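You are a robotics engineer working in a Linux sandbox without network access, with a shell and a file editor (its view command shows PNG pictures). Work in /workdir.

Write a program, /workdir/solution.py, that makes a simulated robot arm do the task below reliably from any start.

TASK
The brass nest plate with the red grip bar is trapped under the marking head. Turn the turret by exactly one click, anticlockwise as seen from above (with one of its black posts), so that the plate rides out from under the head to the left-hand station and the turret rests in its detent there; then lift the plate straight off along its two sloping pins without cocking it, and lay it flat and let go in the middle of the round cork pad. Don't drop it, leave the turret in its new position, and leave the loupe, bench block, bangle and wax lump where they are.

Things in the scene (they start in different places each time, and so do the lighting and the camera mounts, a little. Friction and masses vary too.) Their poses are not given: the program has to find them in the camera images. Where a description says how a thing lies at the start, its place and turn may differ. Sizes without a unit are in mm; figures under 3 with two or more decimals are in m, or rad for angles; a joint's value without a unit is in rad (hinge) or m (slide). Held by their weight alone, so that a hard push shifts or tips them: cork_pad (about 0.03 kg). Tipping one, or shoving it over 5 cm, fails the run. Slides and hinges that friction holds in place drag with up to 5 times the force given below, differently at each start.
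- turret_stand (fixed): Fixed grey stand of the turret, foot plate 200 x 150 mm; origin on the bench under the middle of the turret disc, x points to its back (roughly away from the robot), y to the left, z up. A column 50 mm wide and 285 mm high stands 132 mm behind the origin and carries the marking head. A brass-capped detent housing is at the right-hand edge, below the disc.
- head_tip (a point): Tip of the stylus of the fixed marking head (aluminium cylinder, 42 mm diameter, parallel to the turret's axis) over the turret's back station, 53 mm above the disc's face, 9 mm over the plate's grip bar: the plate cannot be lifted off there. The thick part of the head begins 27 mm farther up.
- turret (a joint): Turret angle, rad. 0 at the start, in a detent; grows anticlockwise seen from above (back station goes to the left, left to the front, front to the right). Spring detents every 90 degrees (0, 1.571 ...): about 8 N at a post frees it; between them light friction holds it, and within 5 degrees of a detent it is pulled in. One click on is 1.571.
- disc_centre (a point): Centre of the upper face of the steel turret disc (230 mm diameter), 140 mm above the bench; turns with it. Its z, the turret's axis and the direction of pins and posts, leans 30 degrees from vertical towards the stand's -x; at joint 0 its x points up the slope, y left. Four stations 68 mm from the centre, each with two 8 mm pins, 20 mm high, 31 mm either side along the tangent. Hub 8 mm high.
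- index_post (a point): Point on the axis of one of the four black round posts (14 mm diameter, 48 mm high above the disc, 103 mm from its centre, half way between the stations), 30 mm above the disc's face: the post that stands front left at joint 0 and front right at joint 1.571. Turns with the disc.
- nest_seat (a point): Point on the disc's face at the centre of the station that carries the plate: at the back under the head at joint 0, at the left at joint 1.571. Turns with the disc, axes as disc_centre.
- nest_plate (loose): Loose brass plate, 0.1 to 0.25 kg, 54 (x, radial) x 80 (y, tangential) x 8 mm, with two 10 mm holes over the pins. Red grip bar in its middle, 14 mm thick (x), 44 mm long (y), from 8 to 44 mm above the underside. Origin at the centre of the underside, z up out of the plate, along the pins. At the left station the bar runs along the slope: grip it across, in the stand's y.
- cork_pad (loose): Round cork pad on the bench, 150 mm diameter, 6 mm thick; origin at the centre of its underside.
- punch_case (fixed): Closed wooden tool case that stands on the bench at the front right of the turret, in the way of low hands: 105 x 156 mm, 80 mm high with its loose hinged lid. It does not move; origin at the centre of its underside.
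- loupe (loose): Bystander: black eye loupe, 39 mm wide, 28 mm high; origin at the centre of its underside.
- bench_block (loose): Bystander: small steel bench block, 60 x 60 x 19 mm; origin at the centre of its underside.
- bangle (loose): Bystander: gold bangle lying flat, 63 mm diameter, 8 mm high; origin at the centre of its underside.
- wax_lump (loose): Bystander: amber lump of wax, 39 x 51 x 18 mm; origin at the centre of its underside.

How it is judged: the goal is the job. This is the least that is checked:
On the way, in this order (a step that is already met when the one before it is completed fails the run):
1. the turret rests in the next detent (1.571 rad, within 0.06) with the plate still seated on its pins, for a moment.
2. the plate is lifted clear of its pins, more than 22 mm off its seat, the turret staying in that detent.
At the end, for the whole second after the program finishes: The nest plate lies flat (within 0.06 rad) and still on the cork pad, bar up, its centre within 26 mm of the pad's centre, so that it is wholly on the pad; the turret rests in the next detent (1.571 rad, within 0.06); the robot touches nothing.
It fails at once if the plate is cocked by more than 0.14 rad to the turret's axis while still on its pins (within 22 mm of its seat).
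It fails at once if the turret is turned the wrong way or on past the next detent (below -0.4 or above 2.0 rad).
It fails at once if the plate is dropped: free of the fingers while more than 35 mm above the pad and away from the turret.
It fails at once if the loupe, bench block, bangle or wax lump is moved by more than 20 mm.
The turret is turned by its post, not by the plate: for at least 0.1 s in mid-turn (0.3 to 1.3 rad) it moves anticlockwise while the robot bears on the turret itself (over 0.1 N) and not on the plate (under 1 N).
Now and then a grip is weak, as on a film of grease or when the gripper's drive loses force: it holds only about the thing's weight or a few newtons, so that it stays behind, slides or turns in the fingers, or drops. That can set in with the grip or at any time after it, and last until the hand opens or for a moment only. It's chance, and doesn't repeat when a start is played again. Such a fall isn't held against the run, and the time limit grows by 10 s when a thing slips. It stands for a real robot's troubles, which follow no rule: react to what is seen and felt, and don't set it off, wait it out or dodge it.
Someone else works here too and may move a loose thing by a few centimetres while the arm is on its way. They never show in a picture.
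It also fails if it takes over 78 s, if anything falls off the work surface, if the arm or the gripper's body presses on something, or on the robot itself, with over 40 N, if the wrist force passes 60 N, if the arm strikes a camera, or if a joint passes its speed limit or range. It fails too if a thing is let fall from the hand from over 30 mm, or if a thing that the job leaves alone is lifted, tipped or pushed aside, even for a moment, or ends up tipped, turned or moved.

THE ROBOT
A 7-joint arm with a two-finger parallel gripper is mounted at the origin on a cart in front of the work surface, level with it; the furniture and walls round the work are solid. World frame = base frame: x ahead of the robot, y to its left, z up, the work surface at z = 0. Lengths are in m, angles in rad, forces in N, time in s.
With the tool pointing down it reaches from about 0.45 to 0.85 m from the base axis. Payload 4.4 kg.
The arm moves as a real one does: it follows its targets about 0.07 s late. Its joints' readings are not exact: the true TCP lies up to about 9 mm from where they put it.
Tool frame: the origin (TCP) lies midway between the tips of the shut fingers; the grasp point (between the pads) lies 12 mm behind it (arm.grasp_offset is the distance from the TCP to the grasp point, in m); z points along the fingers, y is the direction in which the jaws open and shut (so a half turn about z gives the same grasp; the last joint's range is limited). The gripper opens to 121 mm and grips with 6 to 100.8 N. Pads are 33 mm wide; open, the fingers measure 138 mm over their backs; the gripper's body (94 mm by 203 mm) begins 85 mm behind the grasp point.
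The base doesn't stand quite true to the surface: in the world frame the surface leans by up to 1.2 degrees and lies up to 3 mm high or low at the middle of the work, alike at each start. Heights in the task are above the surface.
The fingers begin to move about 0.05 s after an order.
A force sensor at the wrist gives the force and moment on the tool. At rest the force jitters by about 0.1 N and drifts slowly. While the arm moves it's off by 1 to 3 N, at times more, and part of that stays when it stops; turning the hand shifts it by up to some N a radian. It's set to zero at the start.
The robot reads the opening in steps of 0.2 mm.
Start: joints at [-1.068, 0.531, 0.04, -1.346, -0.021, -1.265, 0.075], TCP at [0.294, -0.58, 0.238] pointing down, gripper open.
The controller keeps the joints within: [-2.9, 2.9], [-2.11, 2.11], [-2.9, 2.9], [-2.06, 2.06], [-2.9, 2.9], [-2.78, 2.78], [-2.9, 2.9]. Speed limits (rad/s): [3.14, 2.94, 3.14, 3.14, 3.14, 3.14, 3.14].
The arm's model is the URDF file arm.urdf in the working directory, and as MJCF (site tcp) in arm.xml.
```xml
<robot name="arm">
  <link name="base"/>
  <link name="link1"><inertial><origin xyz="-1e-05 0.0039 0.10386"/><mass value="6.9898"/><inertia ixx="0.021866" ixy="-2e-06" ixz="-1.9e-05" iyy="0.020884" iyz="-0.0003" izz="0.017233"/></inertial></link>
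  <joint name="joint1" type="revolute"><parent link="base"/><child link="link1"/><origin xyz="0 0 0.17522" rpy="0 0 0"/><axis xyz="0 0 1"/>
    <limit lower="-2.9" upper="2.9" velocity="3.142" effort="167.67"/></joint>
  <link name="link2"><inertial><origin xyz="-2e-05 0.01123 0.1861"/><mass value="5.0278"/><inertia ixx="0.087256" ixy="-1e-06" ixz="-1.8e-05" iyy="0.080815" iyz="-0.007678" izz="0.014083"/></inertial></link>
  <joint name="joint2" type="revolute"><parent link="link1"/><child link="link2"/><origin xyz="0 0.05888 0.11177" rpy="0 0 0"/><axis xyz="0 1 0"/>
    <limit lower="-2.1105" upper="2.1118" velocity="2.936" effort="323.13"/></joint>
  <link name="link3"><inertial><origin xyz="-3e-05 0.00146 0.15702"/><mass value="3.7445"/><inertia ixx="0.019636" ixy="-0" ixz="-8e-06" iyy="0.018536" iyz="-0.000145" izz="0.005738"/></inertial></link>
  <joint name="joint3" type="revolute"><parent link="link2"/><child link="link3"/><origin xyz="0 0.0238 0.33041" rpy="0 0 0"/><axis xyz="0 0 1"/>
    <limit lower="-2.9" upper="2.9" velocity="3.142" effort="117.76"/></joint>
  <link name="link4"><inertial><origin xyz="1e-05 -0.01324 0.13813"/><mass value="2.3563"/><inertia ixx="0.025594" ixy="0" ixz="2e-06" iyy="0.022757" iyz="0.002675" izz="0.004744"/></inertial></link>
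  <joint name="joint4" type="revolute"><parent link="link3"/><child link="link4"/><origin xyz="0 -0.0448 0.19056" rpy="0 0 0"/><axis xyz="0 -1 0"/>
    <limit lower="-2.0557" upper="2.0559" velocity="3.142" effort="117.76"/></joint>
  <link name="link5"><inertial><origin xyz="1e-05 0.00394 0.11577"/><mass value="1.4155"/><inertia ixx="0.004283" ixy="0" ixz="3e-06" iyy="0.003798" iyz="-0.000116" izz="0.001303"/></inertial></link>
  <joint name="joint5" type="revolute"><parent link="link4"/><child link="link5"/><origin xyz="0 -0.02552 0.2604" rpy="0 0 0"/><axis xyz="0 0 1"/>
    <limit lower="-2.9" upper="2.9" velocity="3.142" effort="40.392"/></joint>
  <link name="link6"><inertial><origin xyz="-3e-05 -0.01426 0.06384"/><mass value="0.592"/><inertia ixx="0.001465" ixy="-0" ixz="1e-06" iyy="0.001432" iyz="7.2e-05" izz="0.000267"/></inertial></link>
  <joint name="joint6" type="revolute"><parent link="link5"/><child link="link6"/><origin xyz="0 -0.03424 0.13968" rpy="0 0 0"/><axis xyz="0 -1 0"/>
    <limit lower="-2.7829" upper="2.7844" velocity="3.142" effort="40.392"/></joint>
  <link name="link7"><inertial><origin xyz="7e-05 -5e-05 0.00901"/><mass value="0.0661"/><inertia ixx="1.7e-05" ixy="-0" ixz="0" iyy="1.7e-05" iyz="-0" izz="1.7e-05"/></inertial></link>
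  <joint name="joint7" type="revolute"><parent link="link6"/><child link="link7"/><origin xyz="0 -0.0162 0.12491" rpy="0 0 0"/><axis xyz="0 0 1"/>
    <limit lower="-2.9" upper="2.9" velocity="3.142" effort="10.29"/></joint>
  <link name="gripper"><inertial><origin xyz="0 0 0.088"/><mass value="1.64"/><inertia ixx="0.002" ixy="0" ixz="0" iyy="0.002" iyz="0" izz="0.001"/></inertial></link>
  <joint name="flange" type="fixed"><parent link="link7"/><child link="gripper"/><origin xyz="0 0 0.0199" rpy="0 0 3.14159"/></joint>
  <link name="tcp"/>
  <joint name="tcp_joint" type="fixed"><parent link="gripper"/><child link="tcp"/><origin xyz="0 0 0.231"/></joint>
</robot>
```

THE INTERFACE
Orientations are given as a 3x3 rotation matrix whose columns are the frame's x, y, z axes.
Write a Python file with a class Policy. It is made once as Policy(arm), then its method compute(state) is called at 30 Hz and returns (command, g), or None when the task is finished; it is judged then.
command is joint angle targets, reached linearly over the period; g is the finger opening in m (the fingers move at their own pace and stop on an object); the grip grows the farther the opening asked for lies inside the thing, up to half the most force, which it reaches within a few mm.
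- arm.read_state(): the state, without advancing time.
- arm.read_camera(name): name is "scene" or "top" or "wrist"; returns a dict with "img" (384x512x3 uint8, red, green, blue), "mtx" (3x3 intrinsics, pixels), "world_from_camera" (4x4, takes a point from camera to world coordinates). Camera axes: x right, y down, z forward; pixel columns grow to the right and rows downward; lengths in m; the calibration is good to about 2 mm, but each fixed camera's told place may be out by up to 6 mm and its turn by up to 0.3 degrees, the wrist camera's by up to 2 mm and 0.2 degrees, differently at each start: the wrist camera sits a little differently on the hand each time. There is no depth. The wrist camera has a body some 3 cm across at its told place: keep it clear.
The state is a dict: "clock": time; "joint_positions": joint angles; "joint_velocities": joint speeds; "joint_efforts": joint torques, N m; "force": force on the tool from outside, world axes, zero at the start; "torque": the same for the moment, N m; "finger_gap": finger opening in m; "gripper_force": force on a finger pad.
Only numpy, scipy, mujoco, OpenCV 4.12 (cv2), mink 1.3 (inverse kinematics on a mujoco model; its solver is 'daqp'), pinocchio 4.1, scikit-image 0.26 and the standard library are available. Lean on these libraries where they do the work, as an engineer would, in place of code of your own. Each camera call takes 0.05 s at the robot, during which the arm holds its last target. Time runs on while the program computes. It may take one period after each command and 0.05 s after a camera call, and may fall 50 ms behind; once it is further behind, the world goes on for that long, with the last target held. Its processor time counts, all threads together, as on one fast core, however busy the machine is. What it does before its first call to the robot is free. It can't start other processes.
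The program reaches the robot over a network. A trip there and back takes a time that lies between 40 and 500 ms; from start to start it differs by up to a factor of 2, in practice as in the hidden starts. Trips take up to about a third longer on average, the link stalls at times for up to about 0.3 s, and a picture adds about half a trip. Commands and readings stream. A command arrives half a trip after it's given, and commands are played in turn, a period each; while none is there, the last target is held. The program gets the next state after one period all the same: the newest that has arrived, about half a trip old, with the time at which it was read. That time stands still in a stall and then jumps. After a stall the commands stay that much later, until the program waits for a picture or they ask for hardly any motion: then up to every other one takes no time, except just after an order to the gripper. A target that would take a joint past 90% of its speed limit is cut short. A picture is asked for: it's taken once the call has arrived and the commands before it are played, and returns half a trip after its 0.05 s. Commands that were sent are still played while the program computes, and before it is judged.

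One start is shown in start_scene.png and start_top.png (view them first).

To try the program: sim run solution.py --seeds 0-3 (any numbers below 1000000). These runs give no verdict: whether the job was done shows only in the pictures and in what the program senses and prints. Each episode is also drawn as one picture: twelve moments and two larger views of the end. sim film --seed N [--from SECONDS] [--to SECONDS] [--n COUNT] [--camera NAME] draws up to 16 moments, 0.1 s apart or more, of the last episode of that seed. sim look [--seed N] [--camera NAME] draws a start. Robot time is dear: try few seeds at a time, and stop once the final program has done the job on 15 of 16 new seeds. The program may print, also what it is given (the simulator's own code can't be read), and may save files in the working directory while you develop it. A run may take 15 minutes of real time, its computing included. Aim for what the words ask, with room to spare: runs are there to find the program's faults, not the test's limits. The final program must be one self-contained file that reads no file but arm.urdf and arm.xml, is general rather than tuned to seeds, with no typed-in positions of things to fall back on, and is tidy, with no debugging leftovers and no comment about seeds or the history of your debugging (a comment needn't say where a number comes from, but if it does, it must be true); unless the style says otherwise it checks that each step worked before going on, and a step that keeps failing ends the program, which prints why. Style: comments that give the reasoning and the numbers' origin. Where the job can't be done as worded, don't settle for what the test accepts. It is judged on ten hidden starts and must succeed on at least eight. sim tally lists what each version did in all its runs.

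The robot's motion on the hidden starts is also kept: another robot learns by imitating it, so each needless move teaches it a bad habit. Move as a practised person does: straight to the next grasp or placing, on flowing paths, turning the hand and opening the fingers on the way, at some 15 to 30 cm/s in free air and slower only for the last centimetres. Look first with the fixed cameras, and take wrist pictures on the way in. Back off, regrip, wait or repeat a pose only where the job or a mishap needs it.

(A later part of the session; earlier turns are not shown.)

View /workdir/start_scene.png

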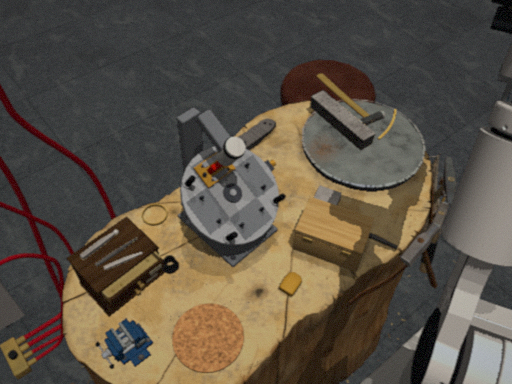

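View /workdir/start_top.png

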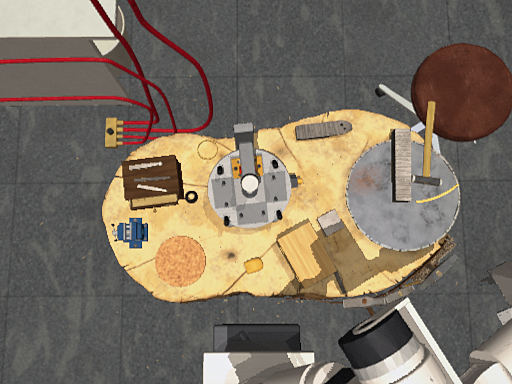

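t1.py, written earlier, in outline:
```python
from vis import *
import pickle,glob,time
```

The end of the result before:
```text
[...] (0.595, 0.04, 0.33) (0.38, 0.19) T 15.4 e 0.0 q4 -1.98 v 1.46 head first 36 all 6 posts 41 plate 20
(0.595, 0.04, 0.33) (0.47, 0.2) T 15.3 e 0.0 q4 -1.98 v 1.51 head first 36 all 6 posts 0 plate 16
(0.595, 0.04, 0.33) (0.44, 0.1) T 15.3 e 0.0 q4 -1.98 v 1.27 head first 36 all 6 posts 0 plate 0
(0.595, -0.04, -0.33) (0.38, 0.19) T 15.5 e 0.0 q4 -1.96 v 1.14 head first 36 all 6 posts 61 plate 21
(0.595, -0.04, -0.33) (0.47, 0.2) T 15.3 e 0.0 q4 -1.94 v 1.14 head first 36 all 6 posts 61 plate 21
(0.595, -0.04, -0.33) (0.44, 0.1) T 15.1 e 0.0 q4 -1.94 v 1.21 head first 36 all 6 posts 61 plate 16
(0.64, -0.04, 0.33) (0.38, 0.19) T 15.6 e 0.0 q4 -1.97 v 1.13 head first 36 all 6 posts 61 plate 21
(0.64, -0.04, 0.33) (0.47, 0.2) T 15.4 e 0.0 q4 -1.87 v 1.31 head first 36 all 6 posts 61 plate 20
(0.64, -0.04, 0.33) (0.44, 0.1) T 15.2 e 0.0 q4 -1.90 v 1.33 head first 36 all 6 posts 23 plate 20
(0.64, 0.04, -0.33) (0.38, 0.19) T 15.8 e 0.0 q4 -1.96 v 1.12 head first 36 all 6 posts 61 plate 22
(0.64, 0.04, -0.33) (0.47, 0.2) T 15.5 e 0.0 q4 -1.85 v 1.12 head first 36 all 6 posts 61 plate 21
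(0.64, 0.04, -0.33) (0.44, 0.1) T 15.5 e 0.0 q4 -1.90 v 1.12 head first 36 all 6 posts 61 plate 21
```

```bash
cd /workdir; cat > wrap.py <<'E'
import pickle,time
exec(open('/workdir/solution.py').read())
Base=Policy
class Rec:
    def __init__(s,arm,log): s.a=arm;s.log=log;s.grasp_offset=arm.grasp_offset
    def read_state(s): return s.a.read_state()
    def read_camera(s,n):
        r=s.a.read_camera(n);s.log['pics'].append((n,r,len(s.log['rows'])));return r
class Policy(Base):
    def __init__(s,arm):
        s.log={'pics':[],'rows':[]};s.fn='/workdir/logs/%d.pkl'%time.time_ns();Base.__init__(s,Rec(arm,s.log));s.n=0
    def compute(s,st):
        r=Base.compute(s,st)
        s.log['rows'].append((st,s.felt_tool(),s.tool.copy(),r))
        if r is None or (np.linalg.norm(st['force'])>25 and s.n<3):
            s.n+=1;pickle.dump(s.log,open(s.fn,'wb'));print(s.fn)
        return r
E
mkdir -p logs; sim run wrap.py --seeds 0-1
```

```text
seed 0: ran (17.17 s)
  peaks (forces smoothed over 0.04 s; joint_speed as a share of its limit): {'wrist_N': 17.33, 'joint_speed': 0.35}
  printed:
    turret 0.8072289156626506
    turned 0.59375 [1.86973758e-03 3.48358403e-05 2.67225270e-04] [[-0.00456799 -0.00211645 -0.00260522]] 0.0 [ 0.00000000e+00  0.00000000e+00 -2.77555756e-17]
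    pad [0.45054313 0.22062889 0.        ] [0.44702467 0.22588437 0.00356263] 0.6598643 1.0
    touch 0.004258710581654609 0.0030666691214541845
    /workdir/logs/1799214307781926056.pkl
seed 1: ran (17.53 s)
  peaks (forces smoothed over 0.04 s; joint_speed as a share of its limit): {'wrist_N': 19.46, 'joint_speed': 0.38}
  printed:
    turret 0.7755905511811023
    turned 0.5487179487179488 [ 0.00237764 -0.00029646  0.00214619] [[-0.00742936 -0.00522371 -0.00613355]] 0.0 [-6.9388939e-18  0.0000000e+00  0.0000000e+00]
    pad [0.39965896 0.20720379 0.        ] [0.40481826 0.20281157 0.00382471] 0.68481565 1.0
    touch 0.004866822056483547 0.0033333356639860673
    /workdir/logs/1799214307792029443.pkl
seed 0 drawn, picture: /workdir/pics/film_14_0.png
seed 1 drawn, picture: /workdir/pics/film_14_1.png
2 run
```

```bash
cd /workdir; cat > show.py <<'E'
import pickle,sys,glob,numpy as np,cv2
np.set_printoptions(precision=1,suppress=True,linewidth=170,floatmode='fixed')
L=pickle.load(open(sys.argv[1],'rb'));a,b,k=map(float,sys.argv[2:5])
for i,(st,F,T,r) in enumerate(L['rows']):
    if a<=st['clock']<=b and i%k==0: print(i,'%.2f'%st['clock'],F[:3,3]*1e3,'lead',(T-F)[:3,3]@F[:3,:3]*1e3,'F',st['force']@F[:3,:3],'M',st['torque']@F[:3,:3]*10,'gap %.1f/%.1f gf %.1f'%(st['finger_gap']*1e3,r[1]*1e3 if r else 0,st['gripper_force']))
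E
python3 show.py logs/1799214307781926056.pkl 3.5 18 3
python3 - <<'E'
import pickle,glob,cv2,numpy as np
fs=sorted(glob.glob('/workdir/logs/*.pkl'))
cv2.imwrite('/workdir/v.png',np.hstack([np.vstack([cv2.resize(p[1]['img'][:270,:,::-1],None,fx=2,fy=2,interpolation=cv2.INTER_CUBIC) for p in pickle.load(open(f,'rb'))['pics'][2:]]) for f in fs]))
E
```

View /workdir/v.png

```text
102 3.71 [568.2 104.8 170.9] lead [-0.1 -0.4  1.5] F [-0.8  0.4  0.2] M [ 0.4 -4.3 -0.1] gap 45.0/45.0 gf 0.0
105 3.81 [568.3 105.1 170.7] lead [-0.5 -0.5  7.4] F [-0.8  0.5  0.0] M [ 0.4 -4.3  0.0] gap 45.0/45.0 gf 0.0
108 3.91 [569.0 105.9 169.0] lead [-1.1 -0.1 16.5] F [-0.5  0.0 -0.8] M [ 0.3 -4.5  0.1] gap 45.0/45.0 gf 0.0
111 4.01 [571.1 106.3 161.6] lead [-1.9  0.4 20.7] F [-0.4 -0.6 -0.5] M [ 0.8 -3.9  0.1] gap 45.0/45.0 gf 0.0
114 4.11 [572.7 105.8 150.0] lead [-1.3 -0.2 18.7] F [-0.3  0.3 -0.4] M [ 0.3 -4.4  0.1] gap 45.0/45.0 gf 0.0
117 4.21 [574.6 105.4 137.8] lead [-0.5 -0.3 10.2] F [-0.2  0.3  0.3] M [ 0.2 -4.3  0.2] gap 45.0/45.0 gf 0.0
120 4.30 [575.8 104.8 129.2] lead [ 0.3 -0.5  1.9] F [-0.5  0.3  1.0] M [ 0.3 -4.3  0.1] gap 45.0/12.5 gf 0.0
123 4.40 [576.3 104.5 126.0] lead [ 0.5 -0.7 -1.3] F [-1.0  0.4  0.6] M [ 0.1 -4.3  0.1] gap 45.0/12.5 gf 0.0
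126 4.51 [576.6 104.8 126.6] lead [ 0.2 -0.4 -0.7] F [-0.5  0.2  0.0] M [ 0.3 -4.3 -0.1] gap 39.4/12.5 gf 0.0
129 4.61 [576.7 104.9 127.3] lead [-0.1 -0.2 -0.1] F [-0.7  0.3 -0.1] M [ 0.2 -4.3  0.1] gap 24.4/12.5 gf 0.0
132 4.69 [576.8 105.0 127.4] lead [-0.2 -0.1 -0.0] F [-0.7  0.4 -0.1] M [ 0.2 -4.4 -0.0] gap 14.8/12.5 gf 0.0
135 4.81 [576.7 104.6 127.4] lead [-0.4 -0.3  0.0] F [-1.1  2.5 -1.2] M [-3.7 -5.4 -0.2] gap 13.3/12.5 gf 39.6
138 4.91 [576.7 104.6 127.4] lead [-1.7  1.4  0.4] F [ 0.1  2.8 -0.7] M [-4.9 -2.8 -0.3] gap 13.3/12.5 gf 39.9
141 5.01 [576.7 104.6 127.4] lead [-5.2  5.7  1.4] F [ 1.4  0.2 -2.9] M [ 1.1  0.3 -0.1] gap 13.3/12.5 gf 39.8
144 5.10 [576.5 104.5 127.3] lead [-10.1  12.4   2.7] F [ 5.4 -6.4 -7.1] M [15.6  9.5 -0.4] gap 13.3/12.5 gf 39.6
147 5.21 [574.0 102.8 126.2] lead [-13.1  18.3   3.4] F [  7.4 -12.7  -1.7] M [28.1 14.8 -3.6] gap 13.3/12.5 gf 39.5
150 5.31 [566.7  97.8 122.9] lead [-11.3  20.3   2.9] F [ 6.0 -9.0  5.6] M [20.3 10.2 -4.4] gap 13.3/12.5 gf 39.7
153 5.40 [558.4  91.1 119.4] lead [-8.2 20.7  2.2] F [ 2.2 -5.4  8.7] M [10.8  3.6 -4.8] gap 13.3/12.5 gf 39.7
156 5.51 [551.0  83.8 116.5] lead [-5.3 21.1  1.4] F [ 2.0 -9.2  6.2] M [21.0  1.7 -4.6] gap 13.3/12.5 gf 39.6
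159 5.61 [545.1  76.8 114.3] lead [-3.0 22.5  0.7] F [  0.2 -10.4   6.9] M [21.9 -2.4 -4.7] gap 13.3/12.5 gf 39.7
162 5.71 [539.3  68.8 112.4] lead [-0.3 23.1 -0.1] F [-1.6 -9.9  7.6] M [22.5 -7.7 -4.8] gap 13.3/12.5 gf 39.7
165 5.80 [534.6  61.0 111.0] lead [ 2.3 24.2 -0.8] F [ -4.1 -10.3   8.6] M [ 22.5 -12.7  -5.0] gap 13.3/12.5 gf 39.7
168 5.91 [529.8  51.3 109.9] lead [ 5.3 23.4 -1.7] F [-6.7 -9.8  9.5] M [ 21.5 -18.8  -5.0] gap 13.3/12.5 gf 39.7
171 6.01 [526.2  41.9 109.4] lead [ 8.2 23.2 -2.5] F [-9.4 -9.5 10.4] M [ 19.7 -24.6  -5.3] gap 13.3/12.5 gf 39.8
174 6.11 [523.5  32.0 109.5] lead [10.7 22.5 -3.2] F [-10.0  -8.0   7.1] M [ 17.3 -25.4  -5.2] gap 13.3/12.5 gf 39.8
177 6.21 [522.7  21.7 110.6] lead [12.0 21.6 -3.6] F [-12.1  -6.2   3.8] M [ 14.2 -30.8  -4.8] gap 13.3/12.5 gf 39.8
180 6.31 [522.7  11.6 112.2] lead [13.4 20.6 -4.0] F [-11.9  -6.1  -0.9] M [ 13.3 -29.7  -4.8] gap 13.3/12.5 gf 39.8
183 6.41 [523.5   1.5 114.2] lead [14.5 19.3 -4.2] F [-10.5  -5.9  -1.4] M [ 11.9 -27.2  -4.8] gap 13.3/12.5 gf 39.8
186 6.51 [525.2  -8.4 116.7] lead [14.5 16.9 -4.2] F [-11.2  -4.9  -2.3] M [ 10.8 -27.4  -4.7] gap 13.3/12.5 gf 39.8
189 6.60 [526.8 -15.0 118.7] lead [13.8 14.9 -4.0] F [-13.8 -10.6   1.5] M [ 22.7 -34.4  -4.6] gap 13.3/12.5 gf 39.8
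192 6.70 [529.4 -23.2 121.4] lead [ 9.7  9.1 -2.6] F [-10.2  -6.0  -6.1] M [ 11.9 -28.4  -4.6] gap 13.3/12.5 gf 39.8
195 6.81 [532.1 -29.9 123.9] lead [ 4.9  3.5 -1.1] F [-6.4 -1.7 -4.4] M [  3.9 -19.4  -4.9] gap 13.3/12.5 gf 39.8
198 6.90 [533.1 -32.0 124.7] lead [ 3.2  1.8 -0.6] F [-5.9 -1.3 -4.8] M [  2.4 -17.4  -5.1] gap 13.3/45.0 gf 39.8
201 7.00 [533.4 -32.3 124.9] lead [ 2.8  1.6 -0.6] F [-0.7  0.0 -0.3] M [ 0.2 -4.1 -0.0] gap 14.5/45.0 gf 0.0
204 7.10 [534.6 -33.1 125.6] lead [ 1.2  1.2 -0.4] F [-0.6 -0.0 -0.1] M [ 0.2 -4.0  0.0] gap 27.3/45.0 gf 0.0
207 7.20 [535.0 -33.6 125.9] lead [-0.2  0.9 -2.9] F [-0.7  0.0  0.1] M [ 0.3 -4.2 -0.0] gap 41.6/45.0 gf 0.0
210 7.31 [535.1 -34.0 126.2] lead [ -2.8   0.5 -11.3] F [-0.5 -0.3  0.8] M [ 0.5 -4.3  0.1] gap 44.5/45.0 gf 0.0
213 7.41 [533.5 -34.8 129.6] lead [ -6.5  -0.9 -22.1] F [-0.3  0.2  1.1] M [ 0.1 -3.6  0.0] gap 45.0/45.0 gf 0.0
216 7.51 [528.2 -34.0 138.7] lead [ -6.4  -4.3 -26.9] F [-0.7  0.1  1.3] M [ 0.1 -4.1 -0.0] gap 45.0/45.0 gf 0.0
219 7.61 [521.2 -31.4 152.9] lead [ -0.6 -13.2 -21.3] F [-0.9  0.8  0.5] M [-0.2 -4.5  0.0] gap 45.0/45.0 gf 0.0
222 7.71 [517.8 -26.0 167.5] lead [  7.4 -25.4 -10.4] F [-1.3  1.2 -1.0] M [-1.1 -4.9  0.1] gap 45.0/45.0 gf 0.0
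225 7.81 [522.3 -15.6 177.7] lead [ 12.6 -33.6  -2.5] F [-0.6  1.1 -0.8] M [-1.1 -5.0  0.0] gap 45.0/45.0 gf 0.0
228 7.90 [531.7  -1.9 182.5] lead [ 15.7 -37.6  -0.5] F [-1.2  0.1 -0.5] M [-0.2 -5.6  0.0] gap 45.0/45.0 gf 0.0
231 8.01 [546.2  16.3 186.8] lead [ 15.6 -35.9   0.1] F [-0.8  0.9  0.1] M [ 0.2 -5.8 -0.0] gap 45.0/45.0 gf 0.0
234 8.11 [560.1  33.0 190.8] lead [ 15.7 -35.6   0.5] F [-0.5  0.5 -0.4] M [ 0.1 -6.5  0.1] gap 45.0/45.0 gf 0.0
237 8.20 [572.8  48.3 194.5] lead [ 15.3 -34.7   1.0] F [-1.1  0.2 -0.4] M [ 0.2 -7.1  0.2] gap 45.0/45.0 gf 0.0
240 8.30 [586.4  64.7 198.7] lead [ 11.3 -26.2   1.5] F [-0.0  0.1  0.2] M [ 0.6 -7.6  0.1] gap 45.0/45.0 gf 0.0
243 8.40 [597.9  79.0 202.0] lead [  5.5 -13.1   1.4] F [-0.1 -0.6 -0.4] M [ 1.3 -7.9  0.1] gap 45.0/45.0 gf 0.0
246 8.50 [604.7  87.7 203.7] lead [ 1.4 -3.3  0.9] F [-0.4 -1.2  0.2] M [ 1.4 -8.2  0.2] gap 45.0/45.0 gf 0.0
249 8.78 [607.0  89.8 204.1] lead [-0.2 -0.6  1.4] F [-0.6  0.3  0.1] M [-0.1 -8.6  0.2] gap 45.0/45.0 gf 0.0
252 8.88 [607.0  89.9 204.0] lead [-0.1 -0.7  7.3] F [-0.8  0.4  0.1] M [ 0.2 -8.6  0.2] gap 45.0/45.0 gf 0.0
255 8.98 [608.4  90.1 202.4] lead [-0.4 -0.5 16.3] F [-0.5  0.7 -1.5] M [-0.0 -8.6  0.2] gap 45.0/45.0 gf 0.0
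258 9.08 [612.4  89.9 195.9] lead [-0.6  0.0 20.7] F [-0.7  0.7 -1.4] M [ 0.1 -8.6  0.1] gap 45.0/45.0 gf 0.0
261 9.18 [617.6  88.6 186.2] lead [-0.4 -0.3 21.3] F [-0.5  0.3 -0.2] M [ 0.3 -8.4  0.1] gap 45.0/45.0 gf 0.0
264 9.28 [623.3  86.9 174.9] lead [ 0.1 -0.8 16.4] F [-0.5  0.4 -0.0] M [ 0.1 -8.6  0.2] gap 45.0/45.0 gf 0.0
267 9.38 [628.8  85.4 165.2] lead [-0.0 -0.8  7.3] F [-0.4  0.3  0.5] M [ 0.1 -8.5  0.2] gap 45.0/45.0 gf 0.0
270 9.45 [631.2  84.3 160.4] lead [ 0.1 -1.2  1.8] F [-0.5  0.3  0.9] M [ 0.1 -8.6  0.2] gap 45.0/8.0 gf 0.0
273 9.57 [632.6  84.0 158.0] lead [ 0.1 -1.2 -0.9] F [-0.3  0.4 -0.0] M [ 0.1 -8.4  0.2] gap 45.0/8.0 gf 0.0
276 9.68 [632.8  84.3 158.8] lead [-0.4 -0.8 -0.3] F [-0.4  0.5 -0.0] M [-0.0 -8.5  0.1] gap 39.4/8.0 gf 0.0
279 9.78 [632.8  84.6 159.2] lead [-0.5 -0.5 -0.0] F [-0.5  0.5 -0.2] M [-0.0 -8.5  0.2] gap 25.9/8.0 gf 0.0
282 9.88 [632.8  83.6 159.7] lead [-1.0 -1.5  0.3] F [-0.2  4.8  2.3] M [-12.5  -6.4  -0.0] gap 13.8/8.0 gf 50.4
285 9.98 [632.8  83.6 159.7] lead [-1.1 -1.5 -0.4] F [0.2 5.3 1.3] M [-13.1  -6.5  -0.2] gap 13.8/8.0 gf 50.4
288 10.08 [632.8  83.6 159.7] lead [-1.0 -1.5 -3.4] F [0.3 5.4 1.3] M [-13.8  -6.5  -0.3] gap 13.8/8.0 gf 50.4
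291 10.18 [632.7  83.6 159.9] lead [-1.1 -1.5 -8.5] F [0.6 5.5 3.4] M [-13.7  -5.7  -0.5] gap 13.8/8.0 gf 50.4
294 10.28 [631.5  83.9 162.0] lead [ -1.0  -1.5 -12.0] F [0.8 5.1 3.7] M [-12.6  -5.0  -0.7] gap 13.8/8.0 gf 50.4
297 10.38 [628.9  84.6 166.4] lead [ -0.9  -1.5 -13.4] F [0.9 5.4 3.4] M [-13.3  -4.0  -0.4] gap 13.8/8.0 gf 50.4
300 10.48 [626.0  85.7 171.8] lead [ -0.9  -1.2 -16.7] F [1.0 5.0 3.1] M [-12.5  -5.3  -0.1] gap 13.8/8.0 gf 50.4
303 10.58 [622.8  88.2 177.2] lead [ -0.9   0.1 -23.6] F [-1.5  0.2  2.3] M [  0.4 -11.4   0.2] gap 13.8/8.0 gf 50.4
306 10.68 [618.4  89.7 183.8] lead [ -5.3  -1.7 -28.8] F [-1.3  0.3  2.5] M [  0.3 -11.7   0.2] gap 13.8/8.0 gf 50.4
309 10.78 [611.5  91.6 195.7] lead [-18.4  -7.2 -23.7] F [-1.5  1.4  2.1] M [ -0.4 -10.9   0.2] gap 13.8/8.0 gf 50.4
312 10.88 [601.2  96.8 205.4] lead [-32.5 -12.8 -14.9] F [-0.6  1.3  0.8] M [ -0.9 -10.0   0.2] gap 13.8/8.0 gf 50.4
315 10.98 [587.1 106.9 207.7] lead [-39.5 -15.2  -8.2] F [-0.7  1.0  1.1] M [-0.5 -9.6  0.2] gap 13.8/8.0 gf 50.4
318 11.08 [571.2 120.2 204.2] lead [-41.2 -15.1  -4.4] F [-1.3  0.7  2.3] M [ 0.3 -9.0  0.2] gap 13.8/8.0 gf 50.4
321 11.18 [554.5 133.8 199.0] lead [-41.4 -15.1  -1.6] F [-1.9  0.2  2.3] M [ 0.0 -7.4  0.1] gap 13.8/8.0 gf 50.4
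324 11.28 [537.9 147.1 193.9] lead [-41.3 -15.2   1.4] F [-1.4  0.5  1.8] M [ 0.2 -5.9  0.1] gap 13.8/8.0 gf 50.4
327 11.38 [521.3 160.5 188.8] lead [-39.7 -14.4   7.3] F [-1.0  0.8  2.1] M [ 0.5 -4.4  0.1] gap 13.8/8.0 gf 50.4
330 11.47 [506.3 172.6 184.1] lead [-35.6 -12.5  19.3] F [-0.7  0.3  3.1] M [ 0.4 -3.1 -0.0] gap 13.8/8.0 gf 50.4
333 11.58 [490.4 185.7 176.4] lead [-25.4  -8.4  32.8] F [-1.0 -0.1  1.1] M [ 0.8 -1.7  0.0] gap 13.8/8.0 gf 50.4
336 11.68 [480.9 194.0 164.8] lead [-21.8  -6.7  42.0] F [-0.2  0.4  0.4] M [ 1.1 -0.7 -0.0] gap 13.8/8.0 gf 50.4
339 11.78 [471.9 200.6 146.7] lead [-19.4  -6.6  43.9] F [-0.5  0.7  1.4] M [ 0.5 -0.6 -0.1] gap 13.8/8.0 gf 50.4
342 11.88 [463.3 207.1 124.9] lead [-17.4  -6.2  41.0] F [-0.8  1.0  2.6] M [ 0.3 -0.5 -0.1] gap 13.8/8.0 gf 50.4
345 11.98 [455.8 213.2 105.0] lead [-14.1  -4.7  33.8] F [-0.2  0.3  2.0] M [ 0.4 -0.5  0.0] gap 13.8/8.0 gf 50.4
348 12.08 [448.6 218.8  85.8] lead [-7.5 -2.2 19.0] F [-0.7 -0.1  3.1] M [ 0.7 -1.0  0.0] gap 13.8/8.0 gf 50.4
351 12.18 [441.6 224.0  66.3] lead [ 0.5  0.7 -0.2] F [-1.3  0.0  4.2] M [ 1.0 -1.4  0.0] gap 13.8/8.0 gf 50.4
354 12.49 [441.8 224.3  66.8] lead [0.3 0.9 1.3] F [-0.7  0.1  1.9] M [ 0.5 -0.5 -0.0] gap 13.8/8.0 gf 50.4
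357 12.59 [441.9 224.4  66.8] lead [-0.5  0.4  5.6] F [-0.7  0.2  2.0] M [ 0.5 -0.5  0.0] gap 13.8/8.0 gf 50.4
360 12.68 [442.0 224.7  65.7] lead [-2.0 -0.5 13.0] F [-0.5  0.4  1.4] M [ 0.5 -0.4 -0.0] gap 13.8/8.0 gf 50.4
363 12.78 [441.7 225.2  60.5] lead [-3.0 -1.3 16.4] F [-0.8  0.2  0.9] M [ 0.5 -0.4 -0.1] gap 13.8/8.0 gf 50.4
366 12.88 [440.5 226.0  50.9] lead [-2.5 -1.5 11.5] F [-0.9  0.1  2.1] M [ 0.6 -0.4 -0.0] gap 13.8/8.0 gf 50.4
369 12.99 [438.9 226.6  41.7] lead [-1.0 -1.6  3.6] F [-0.6  0.6  2.8] M [ 0.5 -0.7 -0.1] gap 13.8/8.0 gf 50.4
372 13.08 [438.3 227.3  37.9] lead [-0.2 -1.2 -0.2] F [-0.5  0.1  2.7] M [ 0.6 -0.6 -0.1] gap 13.8/8.0 gf 50.4
375 13.18 [438.3 227.8  37.4] lead [-0.1 -0.7 -0.7] F [-0.8  0.1  2.4] M [ 0.6 -0.7  0.1] gap 13.8/8.0 gf 50.4
378 13.29 [438.4 228.1  37.8] lead [-0.1 -0.3 -0.3] F [-0.6  0.2  2.1] M [ 0.4 -0.6 -0.0] gap 13.8/8.0 gf 50.4
381 13.39 [438.4 228.3  38.1] lead [-0.0 -0.1 -0.0] F [-0.5  0.3  2.0] M [ 0.5 -0.6  0.0] gap 13.8/8.0 gf 50.4
384 13.48 [438.4 228.4  38.1] lead [-0.0 -0.0  0.1] F [-0.8  0.2  2.2] M [ 0.3 -0.6  0.0] gap 13.8/8.0 gf 50.4
387 13.59 [438.4 228.4  38.1] lead [-0.0 -0.0  0.4] F [-0.7  0.3  2.2] M [ 0.5 -0.6 -0.2] gap 13.8/8.0 gf 50.4
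390 13.68 [438.4 228.5  38.1] lead [-0.0  0.1  1.0] F [-0.6  0.2  2.0] M [ 0.4 -0.6 -0.0] gap 13.8/8.0 gf 50.4
393 13.79 [438.6 228.8  38.0] lead [-0.1  0.4  1.7] F [-0.8  0.5  2.0] M [ 0.4 -0.5 -0.1] gap 13.8/8.0 gf 50.4
396 13.89 [438.6 229.0  37.5] lead [-0.1  0.6  1.9] F [-0.6  0.2  2.2] M [ 0.6 -0.6 -0.0] gap 13.8/8.0 gf 50.4
399 13.99 [438.4 228.9  36.5] lead [0.1 0.4 1.7] F [-0.8  0.3  1.8] M [ 0.4 -0.6 -0.0] gap 13.8/8.0 gf 50.4
402 14.08 [438.3 228.9  35.5] lead [0.2 0.4 1.6] F [-0.8  0.2  1.9] M [ 0.5 -0.5  0.0] gap 13.8/8.0 gf 50.4
405 14.18 [438.2 228.9  34.6] lead [0.3 0.4 1.5] F [-0.6  0.2  2.0] M [ 0.5 -0.6 -0.0] gap 13.8/8.0 gf 50.4
408 14.28 [438.2 228.8  34.2] lead [0.3 0.3 1.1] F [ -4.5   0.5 -12.0] M [ 3.0 -9.9 -0.1] gap 13.8/8.0 gf 50.4
411 14.39 [438.2 228.8  34.2] lead [0.2 0.3 1.1] F [ -5.7   0.5 -14.6] M [  3.0 -12.6  -0.3] gap 13.8/8.0 gf 50.4
414 14.47 [438.2 228.8  34.2] lead [0.3 0.3 1.1] F [ -5.5   0.7 -14.2] M [  2.9 -12.3  -0.4] gap 13.8/8.0 gf 50.4
417 14.59 [438.2 228.8  34.2] lead [0.3 0.3 1.1] F [ -5.5   0.5 -14.1] M [  2.7 -12.1  -0.2] gap 13.8/8.0 gf 50.4
420 14.69 [438.2 228.8  34.2] lead [0.3 0.3 1.1] F [ -5.5   0.7 -14.2] M [  2.8 -12.0  -0.2] gap 13.8/45.0 gf 50.4
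423 14.79 [438.5 228.7  34.0] lead [0.0 0.3 0.9] F [-1.0  0.6  0.5] M [ 0.1 -0.7 -0.1] gap 15.7/45.0 gf 0.0
426 14.88 [438.8 228.5  33.8] lead [-0.4  0.1 -0.0] F [-0.8  0.4  0.0] M [ 0.3 -0.4 -0.1] gap 27.8/45.0 gf 0.0
429 14.99 [438.8 228.2  33.6] lead [-0.4 -0.1 -4.8] F [-0.5  0.2 -0.2] M [ 0.4 -0.4  0.1] gap 42.1/45.0 gf 0.0
432 15.09 [438.4 228.0  33.9] lead [ -0.2  -0.4 -15.8] F [-0.9 -0.2  0.6] M [ 0.8 -0.5 -0.1] gap 44.8/45.0 gf 0.0
435 15.18 [438.1 226.5  38.4] lead [ -0.3  -1.8 -27.8] F [-0.7  0.2  1.6] M [ 0.2 -0.3 -0.1] gap 45.0/45.0 gf 0.0
438 15.28 [438.2 226.4  50.9] lead [ -0.4  -1.9 -32.2] F [-0.5  0.0  1.1] M [ 0.3 -0.2 -0.1] gap 45.0/45.0 gf 0.0
441 15.39 [438.6 227.1  70.1] lead [ -0.6  -1.2 -25.8] F [-0.1  0.7 -0.2] M [ 0.3 -0.4 -0.1] gap 45.0/45.0 gf 0.0
444 15.48 [438.9 227.7  86.0] lead [ -0.7  -0.6 -15.9] F [-0.9  0.3 -1.2] M [ 0.3 -0.2 -0.1] gap 45.0/45.0 gf 0.0
447 15.59 [439.1 228.4  99.1] lead [-0.7  0.1 -4.0] F [-0.4  0.5 -1.4] M [ 0.4 -0.3 -0.0] gap 45.0/45.0 gf 0.0
```

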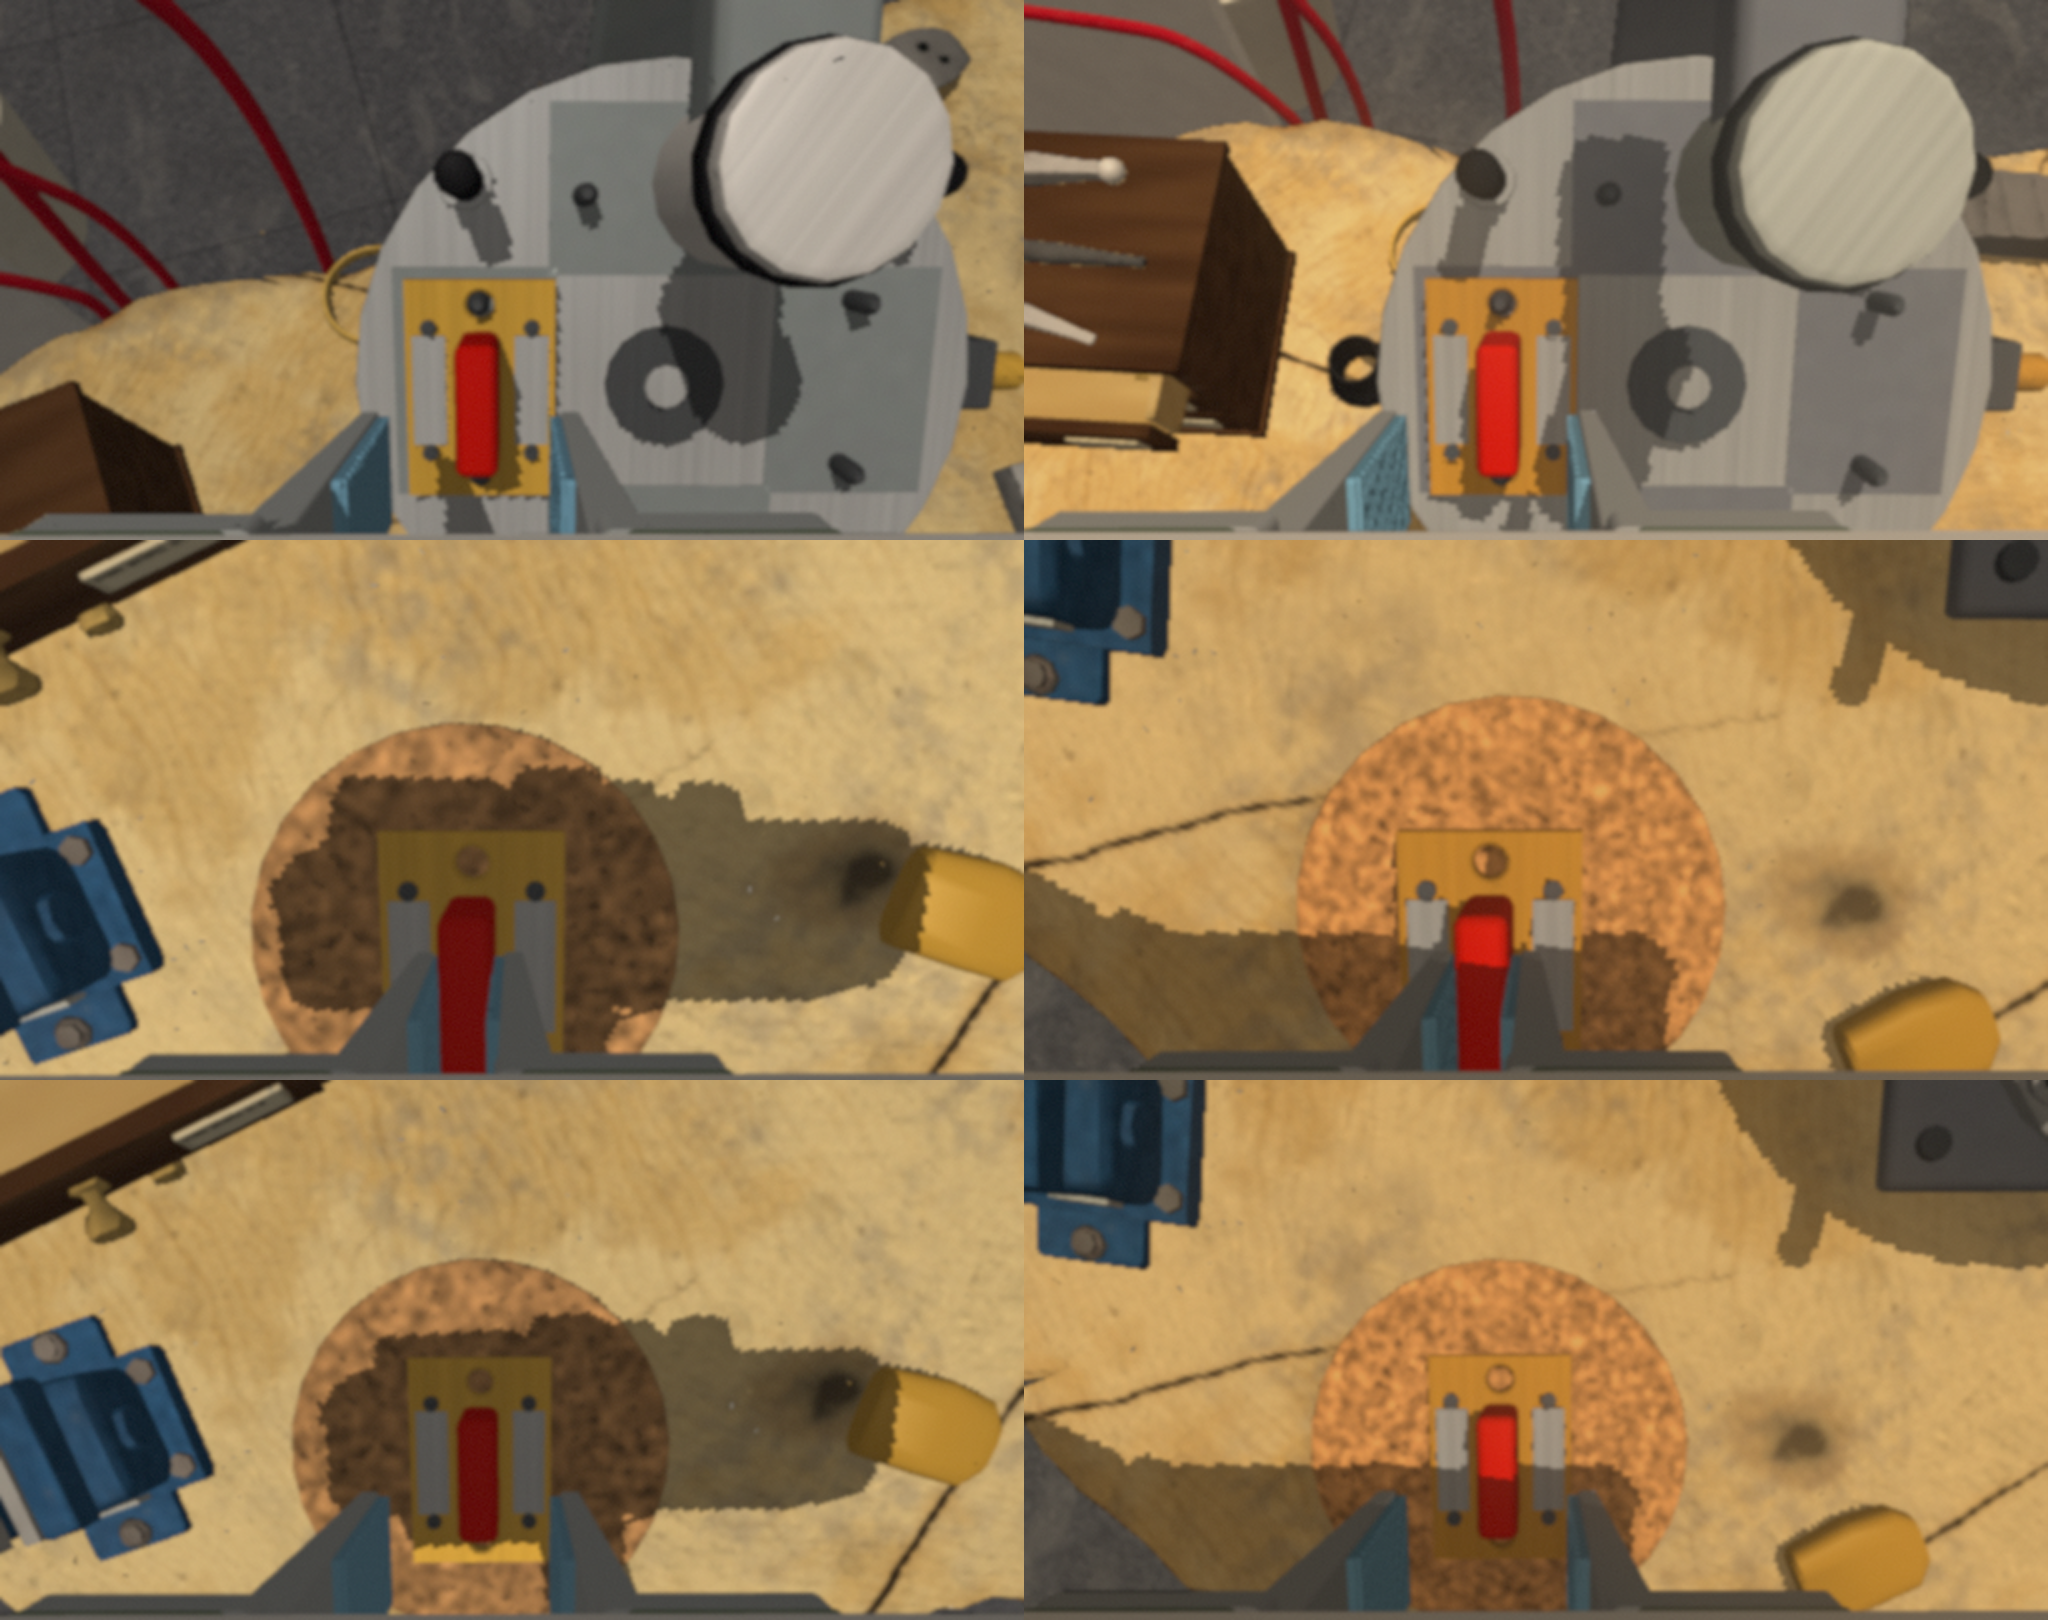

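```bash
cd /workdir; cat > t2.py <<'E'
from t1 import *
import vis,itertools
sets=[]
for f in sorted(glob.glob('data/hov*')):
    d=pickle.load(open(f,'rb'));sets.append((d['top'],d['w1'],d['w2'],0))
for f in sorted(glob.glob('logs/*'))[:2]:
    p=pickle.load(open(f,'rb'))['pics'];sets.append((p[0][1],p[1][1],p[2][1],CLICK))
V=[]
for top,a,b,ang in sets:
    D=find_turret(View(top));va,vb=[wrist_view(s,s['world_from_camera']@np.linalg.inv(X),.045) for s in(a,b)]
    D,_=refine_turret(va,D);vb.hide(apply(D,HEAD));V.append((va,vb,D,ang))
def pg(x,y,r,z0,z1,c): return np.vstack([cylinder(x,y,r,z0,z1-c),cylinder(x,y,r-.3*c,z0,z1-.3*c),cylinder(x,y,r-.99*c,z0,z1)])
def parts(p):
    return [apply(spin(CLICK/2+k*CLICK),pg(.103,0,p[0],p[1],.048,p[2])) for k in range(4)]+[apply(spin(k*CLICK),pg(.068,y,p[3],0,.02,p[4])) for k in(1,2,3) for y in(-.031,.031)]+[pg(0,0,p[5],0,.008,p[6])]
def ev(p,show=False):
    P=parts(p);c=0
    for va,vb,D,ang in V:
        o=[]
        for v,T in((va,D),(vb,D@spin(ang))):
            ch=v.darkness();T,s=v.fit(T,P,ch,30,(.01,.01,.01,.01,.01,.02),(4,2,2));pt,n=v.outline(T,P);off,f=v.edges(ch,v.project(apply(T,pt)),n,2);c+=np.mean(np.minimum(off**2,1.5));o.append(T)
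        if show:
            E=np.linalg.inv(o[0]@spin(ang))@o[1];print(E[:3,3]*1e3,np.degrees(cv2.Rodrigues(E[:3,:3])[0].T),o[0][:3,3],np.degrees(np.arccos(o[0][2,2])),s)
    return c
p=np.array([.007,.004,.003,.004,.002,.022,.001]);b=ev(p,1);print(b)
for st in(1,.5,.5):
  for i,d in enumerate([.0003,.002,.002,.0003,.001,.0004,.001]):
    for sg in(1,-1):
        q=p.copy();q[i]+=sg*d*st
        if q[i]<0 or q[2]>q[0] or q[4]>q[3]: continue
        c=ev(q)
        if c<b:b,p=c,q;break
  print(p*1e3,b)
ev(p,1)
va,vb,D,ang=V[2];T,_=va.fit(D,parts(p),va.darkness(),30,(.01,.01,.01,.01,.01,.02),(4,2,2))
cv2.imwrite('v.png',draw(va,[(T,parts(p))],6)[:1450,1000:3000])
E
python3 t2.py
```

View /workdir/v.png

```text
[ 0.1287 -0.462   1.5225] [[ 0.1438 -0.4494 -0.1221]] [0.6211 0.0196 0.144 ] 29.53764132972543 0.8
[-0.2329 -0.2015  1.1314] [[0.0787 0.1459 0.052 ]] [0.6081 0.0121 0.1451] 29.77259235943869 0.8373493975903614
[ 1.889   0.163  -0.1548] [[-0.2563  0.1841  0.0189]] [0.6307 0.0129 0.1433] 29.353975544835187 0.860655737704918
[ 2.5362 -0.2708 -1.4379] [[-0.1861 -0.1977 -0.1694]] [0.621  0.0195 0.144 ] 29.637005987511127 0.8455284552845529
3.652322630164538
[ 6.7  4.   3.   3.7  3.  21.6  2. ] 1.8806032871749871
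[ 6.7  4.   2.   3.7  3.5 21.6  2.5] 1.7140090707622297
[ 6.7  4.   3.   3.7  3.5 21.6  2.5] 1.698866678700479
[-0.0843 -0.4861  0.4449] [[-0.0306 -0.167  -0.0752]] [0.6209 0.0196 0.1451] 29.99676754342316 0.92
[-0.3155 -0.179   0.5265] [[-0.0425  0.1261 -0.0137]] [0.6081 0.0122 0.1459] 30.04074763230977 0.8176100628930818
[ 1.8367  0.2882 -0.8699] [[-0.1044  0.1148 -0.0338]] [0.6306 0.0132 0.1443] 29.583603304086385 0.9316239316239316
[ 2.3693  0.1007 -0.3568] [[ 0.1396  0.1906 -0.0748]] [0.6208 0.0195 0.1453] 30.10834994807796 0.8833333333333333
```

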